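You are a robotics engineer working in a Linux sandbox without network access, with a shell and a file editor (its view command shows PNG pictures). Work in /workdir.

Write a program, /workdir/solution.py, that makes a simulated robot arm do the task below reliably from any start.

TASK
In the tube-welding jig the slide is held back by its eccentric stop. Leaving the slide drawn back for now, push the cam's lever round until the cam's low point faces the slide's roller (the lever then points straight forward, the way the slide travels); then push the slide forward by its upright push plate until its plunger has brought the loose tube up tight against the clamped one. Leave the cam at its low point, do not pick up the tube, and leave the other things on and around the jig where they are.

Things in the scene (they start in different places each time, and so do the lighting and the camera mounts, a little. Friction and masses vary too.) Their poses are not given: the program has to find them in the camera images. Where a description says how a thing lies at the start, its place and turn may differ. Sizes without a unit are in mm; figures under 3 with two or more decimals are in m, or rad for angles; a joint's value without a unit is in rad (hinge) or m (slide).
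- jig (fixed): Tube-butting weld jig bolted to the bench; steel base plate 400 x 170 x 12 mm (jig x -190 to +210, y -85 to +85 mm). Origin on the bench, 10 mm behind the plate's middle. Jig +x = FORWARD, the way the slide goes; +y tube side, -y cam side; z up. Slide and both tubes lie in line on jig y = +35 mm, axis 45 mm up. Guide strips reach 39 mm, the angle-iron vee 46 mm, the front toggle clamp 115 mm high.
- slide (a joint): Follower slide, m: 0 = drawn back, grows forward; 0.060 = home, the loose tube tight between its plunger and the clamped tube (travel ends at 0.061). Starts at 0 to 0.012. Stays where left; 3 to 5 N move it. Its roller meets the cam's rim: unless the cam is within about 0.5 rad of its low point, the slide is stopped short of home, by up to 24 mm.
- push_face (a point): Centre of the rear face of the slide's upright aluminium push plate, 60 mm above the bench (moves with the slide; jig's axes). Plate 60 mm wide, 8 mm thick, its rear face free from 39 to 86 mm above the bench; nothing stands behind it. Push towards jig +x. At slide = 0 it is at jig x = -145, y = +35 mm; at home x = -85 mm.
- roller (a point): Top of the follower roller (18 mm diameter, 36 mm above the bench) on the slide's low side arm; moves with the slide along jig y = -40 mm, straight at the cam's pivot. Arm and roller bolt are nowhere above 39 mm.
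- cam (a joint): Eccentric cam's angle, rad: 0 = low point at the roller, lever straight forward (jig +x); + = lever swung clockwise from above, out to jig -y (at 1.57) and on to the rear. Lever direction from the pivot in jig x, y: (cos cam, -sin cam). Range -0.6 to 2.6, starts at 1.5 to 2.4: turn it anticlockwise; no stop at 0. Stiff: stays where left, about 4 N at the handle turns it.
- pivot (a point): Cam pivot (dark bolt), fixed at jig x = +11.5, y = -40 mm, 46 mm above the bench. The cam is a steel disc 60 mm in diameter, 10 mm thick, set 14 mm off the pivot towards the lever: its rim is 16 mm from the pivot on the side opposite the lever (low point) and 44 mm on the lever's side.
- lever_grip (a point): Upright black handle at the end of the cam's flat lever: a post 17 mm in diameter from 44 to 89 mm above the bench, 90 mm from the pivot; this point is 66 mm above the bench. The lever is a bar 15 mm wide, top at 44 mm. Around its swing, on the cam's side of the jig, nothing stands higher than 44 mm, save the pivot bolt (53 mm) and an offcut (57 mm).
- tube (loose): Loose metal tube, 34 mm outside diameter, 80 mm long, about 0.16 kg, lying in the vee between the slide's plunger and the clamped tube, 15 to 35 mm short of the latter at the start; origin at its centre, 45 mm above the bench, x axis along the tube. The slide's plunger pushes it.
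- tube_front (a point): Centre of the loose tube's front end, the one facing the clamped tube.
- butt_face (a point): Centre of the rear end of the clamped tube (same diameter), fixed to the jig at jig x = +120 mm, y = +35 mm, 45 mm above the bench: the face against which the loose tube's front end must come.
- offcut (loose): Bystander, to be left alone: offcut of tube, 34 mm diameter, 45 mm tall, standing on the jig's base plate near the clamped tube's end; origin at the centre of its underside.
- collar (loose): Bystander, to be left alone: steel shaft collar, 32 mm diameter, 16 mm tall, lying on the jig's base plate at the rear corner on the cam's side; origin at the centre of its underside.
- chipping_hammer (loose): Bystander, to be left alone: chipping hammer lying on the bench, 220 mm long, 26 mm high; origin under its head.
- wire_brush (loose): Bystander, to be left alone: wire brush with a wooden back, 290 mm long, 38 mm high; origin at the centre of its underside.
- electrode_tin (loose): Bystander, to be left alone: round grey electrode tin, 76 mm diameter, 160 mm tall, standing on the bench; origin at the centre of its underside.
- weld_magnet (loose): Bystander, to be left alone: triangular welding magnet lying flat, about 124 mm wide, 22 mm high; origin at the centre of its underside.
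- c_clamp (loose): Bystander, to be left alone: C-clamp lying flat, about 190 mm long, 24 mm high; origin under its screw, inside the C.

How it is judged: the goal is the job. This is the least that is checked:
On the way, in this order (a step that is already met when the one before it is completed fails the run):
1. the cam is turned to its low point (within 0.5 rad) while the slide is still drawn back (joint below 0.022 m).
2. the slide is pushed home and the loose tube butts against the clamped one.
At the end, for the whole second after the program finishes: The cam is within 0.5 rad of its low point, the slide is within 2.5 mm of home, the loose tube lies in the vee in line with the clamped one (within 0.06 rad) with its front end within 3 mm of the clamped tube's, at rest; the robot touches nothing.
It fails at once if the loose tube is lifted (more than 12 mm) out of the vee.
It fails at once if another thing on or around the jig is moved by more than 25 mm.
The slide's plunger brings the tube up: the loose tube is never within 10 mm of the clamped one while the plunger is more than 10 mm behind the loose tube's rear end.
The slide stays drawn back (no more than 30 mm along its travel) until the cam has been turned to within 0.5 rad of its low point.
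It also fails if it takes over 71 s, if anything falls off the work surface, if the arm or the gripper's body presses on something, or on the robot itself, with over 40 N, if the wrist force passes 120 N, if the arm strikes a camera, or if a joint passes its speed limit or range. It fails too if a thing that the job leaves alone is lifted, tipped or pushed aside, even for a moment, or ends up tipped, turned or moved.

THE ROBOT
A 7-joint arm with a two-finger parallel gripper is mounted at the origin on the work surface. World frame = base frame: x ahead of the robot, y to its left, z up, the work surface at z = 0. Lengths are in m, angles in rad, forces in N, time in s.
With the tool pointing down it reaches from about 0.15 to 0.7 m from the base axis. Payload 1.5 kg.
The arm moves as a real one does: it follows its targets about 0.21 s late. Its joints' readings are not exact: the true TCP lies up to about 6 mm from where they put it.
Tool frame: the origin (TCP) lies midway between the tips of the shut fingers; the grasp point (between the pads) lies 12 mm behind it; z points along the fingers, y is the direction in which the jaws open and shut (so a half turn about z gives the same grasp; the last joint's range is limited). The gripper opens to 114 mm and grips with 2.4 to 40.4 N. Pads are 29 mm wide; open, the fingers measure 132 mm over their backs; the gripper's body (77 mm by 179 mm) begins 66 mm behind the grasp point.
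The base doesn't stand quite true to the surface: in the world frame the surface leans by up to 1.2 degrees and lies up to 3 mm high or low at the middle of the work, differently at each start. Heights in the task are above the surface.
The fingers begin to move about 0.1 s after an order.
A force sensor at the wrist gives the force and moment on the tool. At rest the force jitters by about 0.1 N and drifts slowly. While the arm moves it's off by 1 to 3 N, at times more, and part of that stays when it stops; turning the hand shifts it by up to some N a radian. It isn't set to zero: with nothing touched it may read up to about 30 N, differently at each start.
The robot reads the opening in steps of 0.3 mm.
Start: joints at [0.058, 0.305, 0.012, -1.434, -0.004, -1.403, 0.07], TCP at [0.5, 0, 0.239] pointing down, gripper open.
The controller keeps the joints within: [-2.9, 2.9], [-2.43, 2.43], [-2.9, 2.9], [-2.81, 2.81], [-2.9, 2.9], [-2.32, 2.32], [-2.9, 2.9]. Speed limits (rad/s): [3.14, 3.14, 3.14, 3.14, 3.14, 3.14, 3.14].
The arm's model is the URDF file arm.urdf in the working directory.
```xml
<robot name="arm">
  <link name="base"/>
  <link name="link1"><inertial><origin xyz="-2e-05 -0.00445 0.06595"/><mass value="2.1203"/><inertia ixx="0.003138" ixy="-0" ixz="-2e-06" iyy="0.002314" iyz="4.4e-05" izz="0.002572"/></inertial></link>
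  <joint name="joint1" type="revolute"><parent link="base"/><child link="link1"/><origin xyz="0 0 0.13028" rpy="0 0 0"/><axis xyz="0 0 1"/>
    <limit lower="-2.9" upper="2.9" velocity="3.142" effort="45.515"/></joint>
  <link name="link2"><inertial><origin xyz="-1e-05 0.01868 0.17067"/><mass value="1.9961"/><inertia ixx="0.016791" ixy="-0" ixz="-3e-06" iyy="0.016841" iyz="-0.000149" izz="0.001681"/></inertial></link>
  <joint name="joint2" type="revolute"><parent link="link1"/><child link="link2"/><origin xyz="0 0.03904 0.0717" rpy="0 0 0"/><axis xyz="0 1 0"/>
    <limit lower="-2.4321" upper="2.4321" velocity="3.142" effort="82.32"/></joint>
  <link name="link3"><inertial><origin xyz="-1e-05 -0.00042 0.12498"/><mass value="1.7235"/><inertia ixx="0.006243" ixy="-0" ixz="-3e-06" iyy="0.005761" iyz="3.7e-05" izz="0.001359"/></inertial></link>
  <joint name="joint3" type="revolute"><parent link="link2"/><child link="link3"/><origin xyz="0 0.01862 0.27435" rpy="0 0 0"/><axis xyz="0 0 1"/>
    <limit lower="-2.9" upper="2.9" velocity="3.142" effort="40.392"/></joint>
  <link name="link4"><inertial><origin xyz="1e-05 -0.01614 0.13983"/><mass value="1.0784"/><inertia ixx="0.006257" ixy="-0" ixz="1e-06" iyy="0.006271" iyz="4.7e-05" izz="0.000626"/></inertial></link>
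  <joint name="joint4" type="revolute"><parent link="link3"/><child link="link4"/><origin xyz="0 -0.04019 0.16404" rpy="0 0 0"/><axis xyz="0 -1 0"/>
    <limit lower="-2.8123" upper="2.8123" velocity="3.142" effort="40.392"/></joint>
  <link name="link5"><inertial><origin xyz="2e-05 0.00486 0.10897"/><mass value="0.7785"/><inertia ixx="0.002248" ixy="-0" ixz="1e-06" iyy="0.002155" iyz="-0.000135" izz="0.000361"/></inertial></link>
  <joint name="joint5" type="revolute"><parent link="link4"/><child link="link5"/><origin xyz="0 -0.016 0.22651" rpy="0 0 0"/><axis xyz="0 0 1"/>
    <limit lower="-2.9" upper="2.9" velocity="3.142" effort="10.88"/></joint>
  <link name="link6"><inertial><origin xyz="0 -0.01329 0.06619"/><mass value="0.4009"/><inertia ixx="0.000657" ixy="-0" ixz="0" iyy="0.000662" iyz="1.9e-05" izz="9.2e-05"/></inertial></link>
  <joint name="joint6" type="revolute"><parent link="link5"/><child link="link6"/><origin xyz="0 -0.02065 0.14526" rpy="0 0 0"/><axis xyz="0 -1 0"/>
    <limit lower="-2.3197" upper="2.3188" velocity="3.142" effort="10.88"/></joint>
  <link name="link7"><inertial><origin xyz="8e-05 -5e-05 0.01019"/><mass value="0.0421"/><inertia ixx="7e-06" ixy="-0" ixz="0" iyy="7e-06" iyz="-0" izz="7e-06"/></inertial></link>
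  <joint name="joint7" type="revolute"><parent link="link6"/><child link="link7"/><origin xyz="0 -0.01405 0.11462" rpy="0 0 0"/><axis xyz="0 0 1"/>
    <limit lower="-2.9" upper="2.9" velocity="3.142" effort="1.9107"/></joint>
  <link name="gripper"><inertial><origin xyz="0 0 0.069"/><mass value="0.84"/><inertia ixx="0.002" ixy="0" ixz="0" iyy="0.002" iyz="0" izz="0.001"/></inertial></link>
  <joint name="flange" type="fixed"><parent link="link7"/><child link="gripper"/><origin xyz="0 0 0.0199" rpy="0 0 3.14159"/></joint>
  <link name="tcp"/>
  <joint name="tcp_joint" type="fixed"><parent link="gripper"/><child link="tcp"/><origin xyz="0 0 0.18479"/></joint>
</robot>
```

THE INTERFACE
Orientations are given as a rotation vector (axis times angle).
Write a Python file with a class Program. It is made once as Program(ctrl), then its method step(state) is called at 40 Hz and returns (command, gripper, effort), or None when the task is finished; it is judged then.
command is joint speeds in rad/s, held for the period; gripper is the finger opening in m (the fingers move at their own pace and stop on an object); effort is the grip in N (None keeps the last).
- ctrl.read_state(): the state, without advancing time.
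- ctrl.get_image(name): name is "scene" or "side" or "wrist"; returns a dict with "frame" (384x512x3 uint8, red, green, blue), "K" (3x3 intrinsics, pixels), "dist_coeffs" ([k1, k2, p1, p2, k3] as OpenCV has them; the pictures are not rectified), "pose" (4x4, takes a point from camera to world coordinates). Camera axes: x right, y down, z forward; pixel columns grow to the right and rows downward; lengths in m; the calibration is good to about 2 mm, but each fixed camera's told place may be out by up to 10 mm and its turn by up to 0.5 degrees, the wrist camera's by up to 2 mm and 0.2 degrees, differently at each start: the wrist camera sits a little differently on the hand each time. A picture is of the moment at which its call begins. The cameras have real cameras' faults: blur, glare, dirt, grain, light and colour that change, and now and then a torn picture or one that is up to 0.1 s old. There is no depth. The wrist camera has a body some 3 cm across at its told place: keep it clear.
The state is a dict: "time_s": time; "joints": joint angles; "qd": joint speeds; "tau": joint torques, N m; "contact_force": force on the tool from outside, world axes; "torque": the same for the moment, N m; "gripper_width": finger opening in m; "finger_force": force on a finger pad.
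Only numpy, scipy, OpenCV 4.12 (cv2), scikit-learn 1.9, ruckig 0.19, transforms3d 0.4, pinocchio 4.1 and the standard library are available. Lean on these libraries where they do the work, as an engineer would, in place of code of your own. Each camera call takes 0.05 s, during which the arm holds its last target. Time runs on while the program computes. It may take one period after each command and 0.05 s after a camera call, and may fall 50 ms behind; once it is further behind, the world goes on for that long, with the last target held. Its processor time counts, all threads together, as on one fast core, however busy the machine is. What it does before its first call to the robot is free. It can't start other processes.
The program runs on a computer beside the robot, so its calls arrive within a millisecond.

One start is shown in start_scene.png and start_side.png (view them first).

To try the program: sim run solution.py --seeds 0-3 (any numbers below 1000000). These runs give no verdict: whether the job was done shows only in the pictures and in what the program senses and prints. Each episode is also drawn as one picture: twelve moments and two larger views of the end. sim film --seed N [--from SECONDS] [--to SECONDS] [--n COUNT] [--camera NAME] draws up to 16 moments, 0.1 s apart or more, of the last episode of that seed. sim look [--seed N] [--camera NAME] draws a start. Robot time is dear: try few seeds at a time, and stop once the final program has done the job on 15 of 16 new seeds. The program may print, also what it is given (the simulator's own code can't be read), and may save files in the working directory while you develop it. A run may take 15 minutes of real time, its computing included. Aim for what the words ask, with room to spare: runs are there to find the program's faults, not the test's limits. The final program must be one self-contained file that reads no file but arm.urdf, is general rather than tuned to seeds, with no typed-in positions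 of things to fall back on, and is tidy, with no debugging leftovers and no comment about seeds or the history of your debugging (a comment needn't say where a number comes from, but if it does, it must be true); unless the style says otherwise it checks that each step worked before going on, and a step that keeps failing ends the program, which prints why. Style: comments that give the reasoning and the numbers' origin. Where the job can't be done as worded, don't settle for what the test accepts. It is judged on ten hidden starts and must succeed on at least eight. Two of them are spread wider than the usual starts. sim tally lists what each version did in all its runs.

View /workdir/start_scene.png

View /workdir/start_side.png

```bash
cd /workdir; ls -la; sim --help; sim run --help; sim look --help; sim film --help; nproc; which python python3
```

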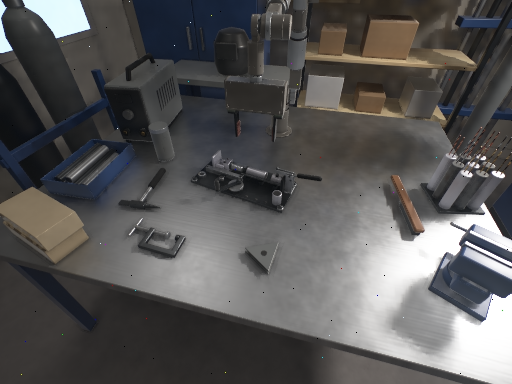

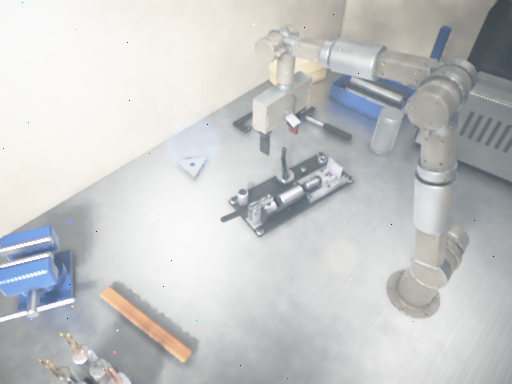

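```text
total 444
drwxr-xr-x  3 agent agent   4096 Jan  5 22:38 .
drwxr-xr-x 23 root  root    4096 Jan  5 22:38 ..
-rw-r--r--  1 agent agent   3461 Jan  1  1970 arm.urdf
drwxr-xr-x  2 agent agent   4096 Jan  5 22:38 pics
-rw-r--r--  1 agent agent 213883 Jan  1  1970 start_scene.png
-rw-r--r--  1 agent agent 218043 Jan  1  1970 start_side.png
usage: sim [-h] {run,look,film,tally} ...

positional arguments:
  {run,look,film,tally}

options:
  -h, --help            show this help message and exit
usage: sim run [-h] [--seeds SEEDS] [--film] program

positional arguments:
  program

options:
  -h, --help     show this help message and exit
  --seeds SEEDS
  --film
usage: sim look [-h] [--seed SEED] [--camera CAMERA]

options:
  -h, --help       show this help message and exit
  --seed SEED
  --camera CAMERA
usage: sim film [-h] [--seed SEED] [--from START] [--to STOP] [--n N]
                [--camera CAMERA]

options:
  -h, --help       show this help message and exit
  --seed SEED
  --from START
  --to STOP
  --n N
  --camera CAMERA
4
/bin/python
/bin/python3
```

```bash
cd /workdir; for s in 0 1 2 3 4 5; do for c in wrist scene side; do sim look --seed $s --camera $c; done; done; ls pics; python -c "import matplotlib, PIL; print('ok')"; python -m pip list 2>/dev/null
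```

```text
picture: /workdir/pics/look_1.png
picture: /workdir/pics/look_2.png
picture: /workdir/pics/look_3.png
picture: /workdir/pics/look_4.png
picture: /workdir/pics/look_5.png
picture: /workdir/pics/look_6.png
picture: /workdir/pics/look_7.png
picture: /workdir/pics/look_8.png
picture: /workdir/pics/look_9.png
picture: /workdir/pics/look_10.png
picture: /workdir/pics/look_11.png
picture: /workdir/pics/look_12.png
picture: /workdir/pics/look_13.png
picture: /workdir/pics/look_14.png
picture: /workdir/pics/look_15.png
picture: /workdir/pics/look_16.png
picture: /workdir/pics/look_17.png
picture: /workdir/pics/look_18.png
look_1.png
look_10.png
look_11.png
look_12.png
look_13.png
look_14.png
look_15.png
look_16.png
look_17.png
look_18.png
look_2.png
look_3.png
look_4.png
look_5.png
look_6.png
look_7.png
look_8.png
look_9.png
Traceback (most recent call last):
  File "<string>", line 1, in <module>
    import matplotlib, PIL; print('ok')
    ^^^^^^^^^^^^^^^^^^^^^^
ModuleNotFoundError: No module named 'matplotlib'
```

```bash
cd /workdir; python -c "
import cv2,numpy as np
im=[cv2.imread(f'pics/look_{i}.png') for i in range(1,19)]
print(im[0].shape)
cv2.imwrite('m1.png',np.vstack([np.hstack(im[3*i:3*i+3]) for i in range(3)]))
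cv2.imwrite('m2.png',np.vstack([np.hstack(im[3*i:3*i+3]) for i in range(3,6)]))
"
```

View /workdir/m1.png

View /workdir/m2.png

```text
(384, 512, 3)
```

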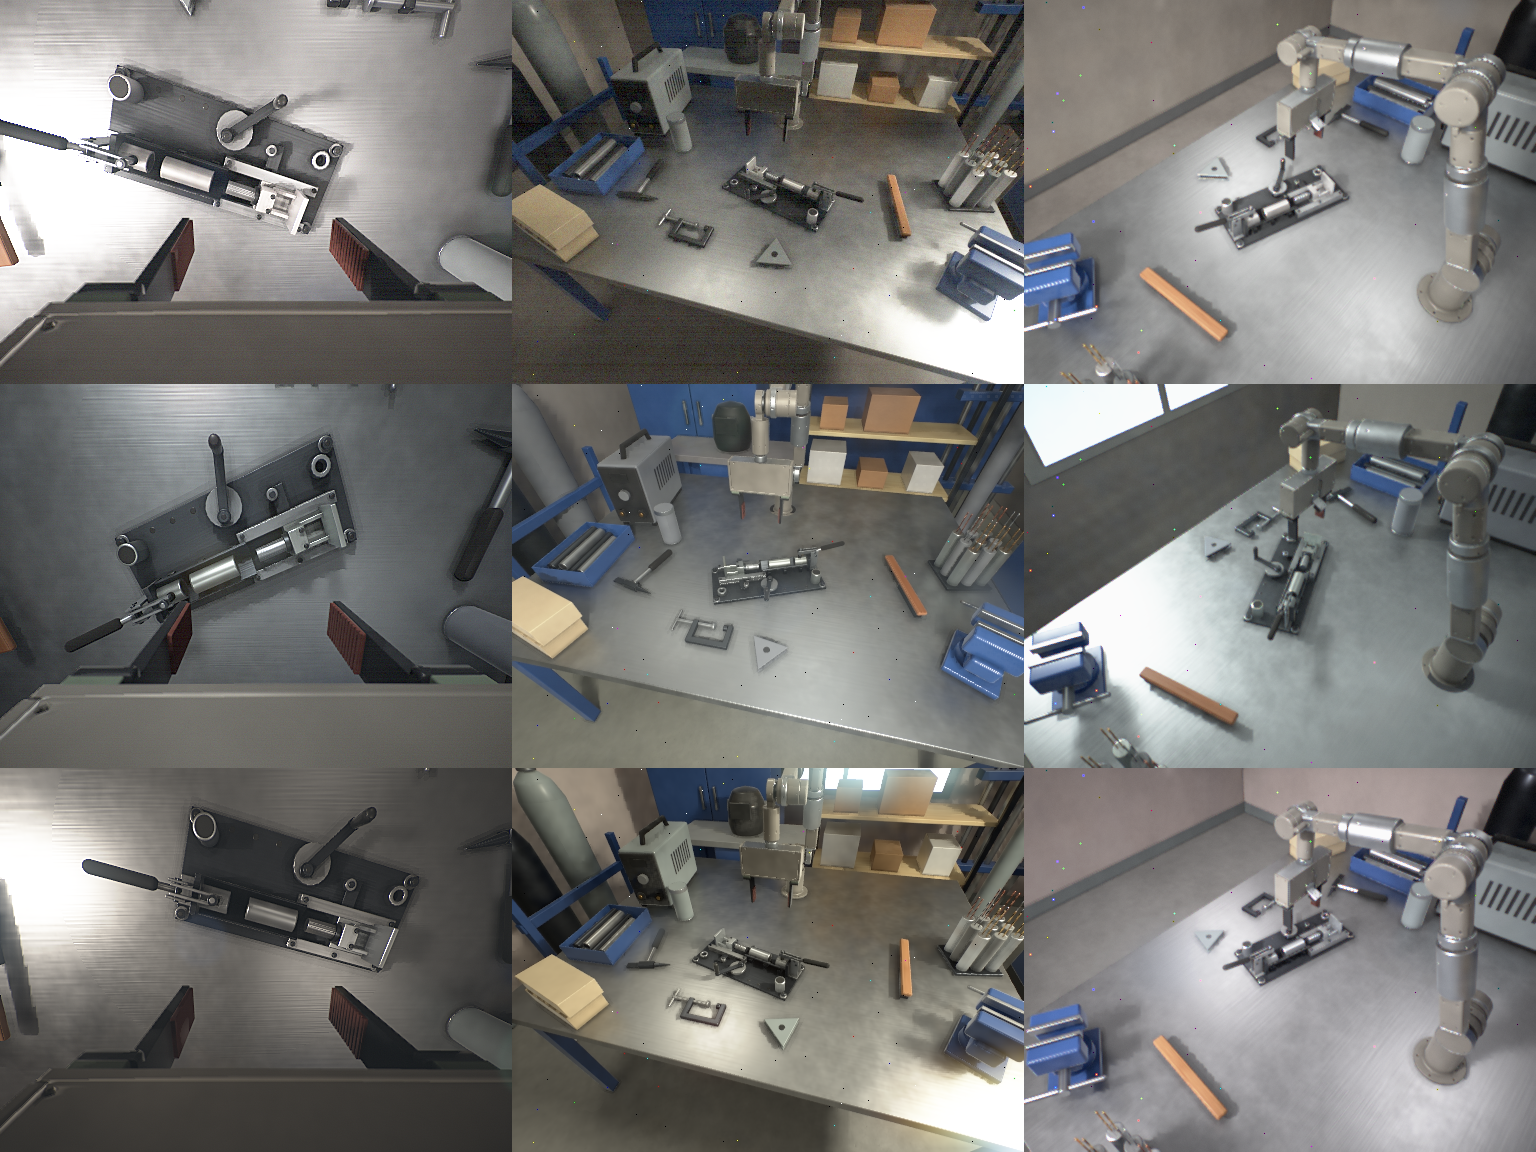

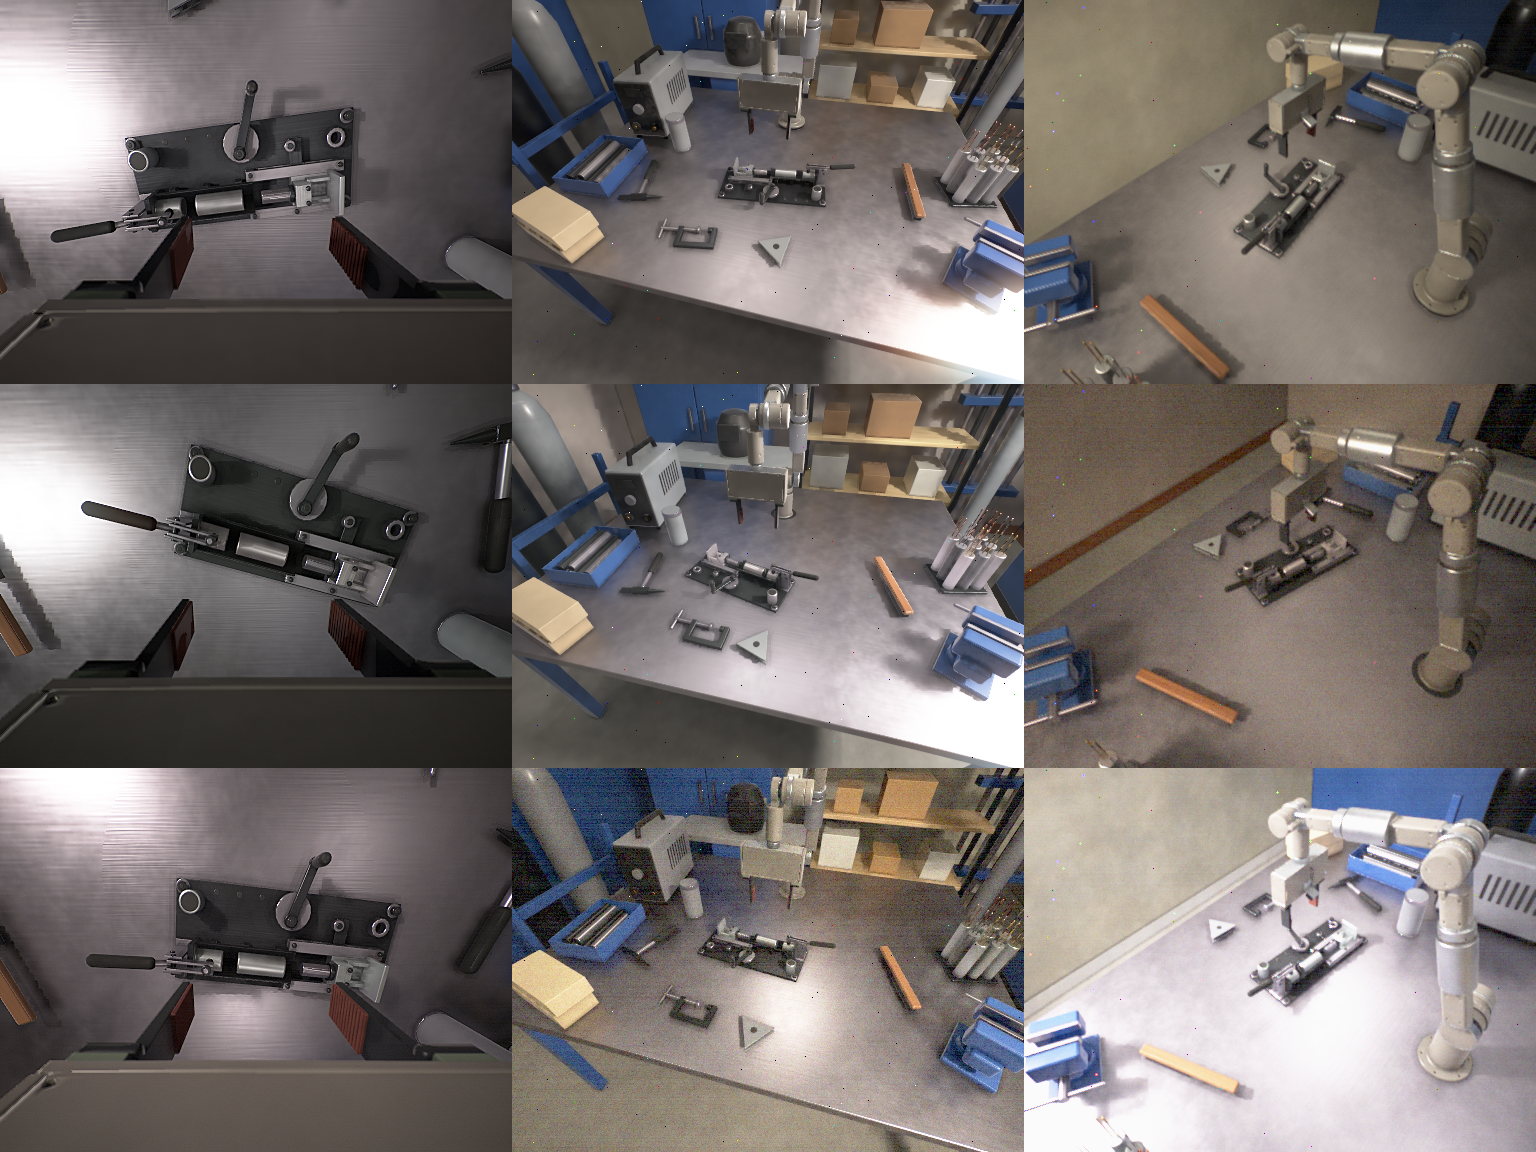

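```bash
cd /workdir; mkdir -p data; cat > probe0.py <<'E'
import numpy as np, pickle, time
class Program:
    def __init__(s,ctrl): s.c=ctrl
    def step(s,st):
        np.set_printoptions(precision=4,suppress=True)
        print(st)
        d={n:s.c.get_image(n) for n in ('wrist','scene','side')}
        for n in d: print(n,{k:v for k,v in d[n].items() if k!='frame'})
        pickle.dump((st,d),open('data/p0.pkl','wb'))
        return None
E
time sim run probe0.py --seeds 0; ls data pics
```

```text
seed 0: ran (1.45 s)
  peaks (forces smoothed over 0.04 s; joint_speed as a share of its limit): {'wrist_N': 0.44, 'joint_speed': 0.01}
  printed:
    {'time_s': 0.0, 'joints': array([ 0.06  ,  0.3049,  0.0147, -1.4388,  0.0015, -1.4001,  0.0699]), 'qd': array([-0.001 , -0.0008, -0.0005, -0.0002,  0.0086,  0.0033,  0.0094]), 'tau': array([ -0.2763, -19.8623,  -0.7013,   8.2899,  -0.3775,  -0.0327,
             0.0092]), 'contact_force': array([  3.962 ,   7.6291, -12.7796]), 'torque': array([ 0.1375, -0.1076, -0.0248]), 'finger_force': 0.0, 'gripper_width': 0.114215}
    wrist {'K': array([[214.368,   0.   , 242.316],
           [  0.   , 229.888, 194.252],
           [  0.   ,   0.   ,   1.   ]]), 'dist_coeffs': array([0., 0., 0., 0., 0.]), 'pose': array([[ 0.0035, -0.9606, -0.2778,  0.5771],
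           [-1.    , -0.0053,  0.0059,  0.0185],
           [-0.0072,  0.2777, -0.9606,  0.4003],
           [ 0.    ,  0.    ,  0.    ,  1.    ]])}
    scene {'K': array([[263.6089,   0.    , 255.5   ],
           [  0.    , 263.6089, 191.5   ],
           [  0.    ,   0.    ,   1.    ]]), 'dist_coeffs': array([-0.0091,  0.0116,  0.    ,  0.    ,  0.    ]), 'pose': array([[-0.242 ,  0.6815, -0.6907,  1.2149],
           [ 0.9701,  0.1851, -0.1572,  0.1745],
           [ 0.0208, -0.7081, -0.7058,  0.7286],
           [ 0.    ,  0.    ,  0.    ,  1.    ]])}
    side {'K': array([[391.672,   0.   , 253.028],
           [  0.   , 391.672, 173.652],
           [  0.   ,   0.   ,   1.   ]]), 'dist_coeffs': array([0., 0., 0., 0., 0.]), 'pose': array([[-0.7388, -0.4891,  0.4638,  0.0008],
           [-0.6739,  0.5294, -0.5153,  0.6602],
           [ 0.0065, -0.6932, -0.7207,  0.9648],
           [ 0.    ,  0.    ,  0.    ,  1.    ]])}
1 run
data:
p0.pkl

pics:
look_1.png
look_10.png
look_11.png
look_12.png
look_13.png
look_14.png
look_15.png
look_16.png
look_17.png
look_18.png
look_2.png
look_3.png
look_4.png
look_5.png
look_6.png
look_7.png
look_8.png
look_9.png

real	0m6.049s
user	0m0.048s
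sys	0m0.012s
```

```bash
cd /workdir; mkdir -p looks; for s in 0 1 2 3 4 5; do cp pics/look_$((3*s+1)).png looks/w$s.png; done; for s in $(seq 6 29); do f=$(sim look --seed $s --camera wrist | awk '{print $2}'); cp $f looks/w$s.png; done; python -c "
import cv2,numpy as np
im=[cv2.imread(f'looks/w{i}.png')[:300] for i in range(6,30)]
cv2.imwrite('m1.png',np.vstack([np.hstack(im[4*i:4*i+4]) for i in range(6)]))
"
```

View /workdir/m1.png

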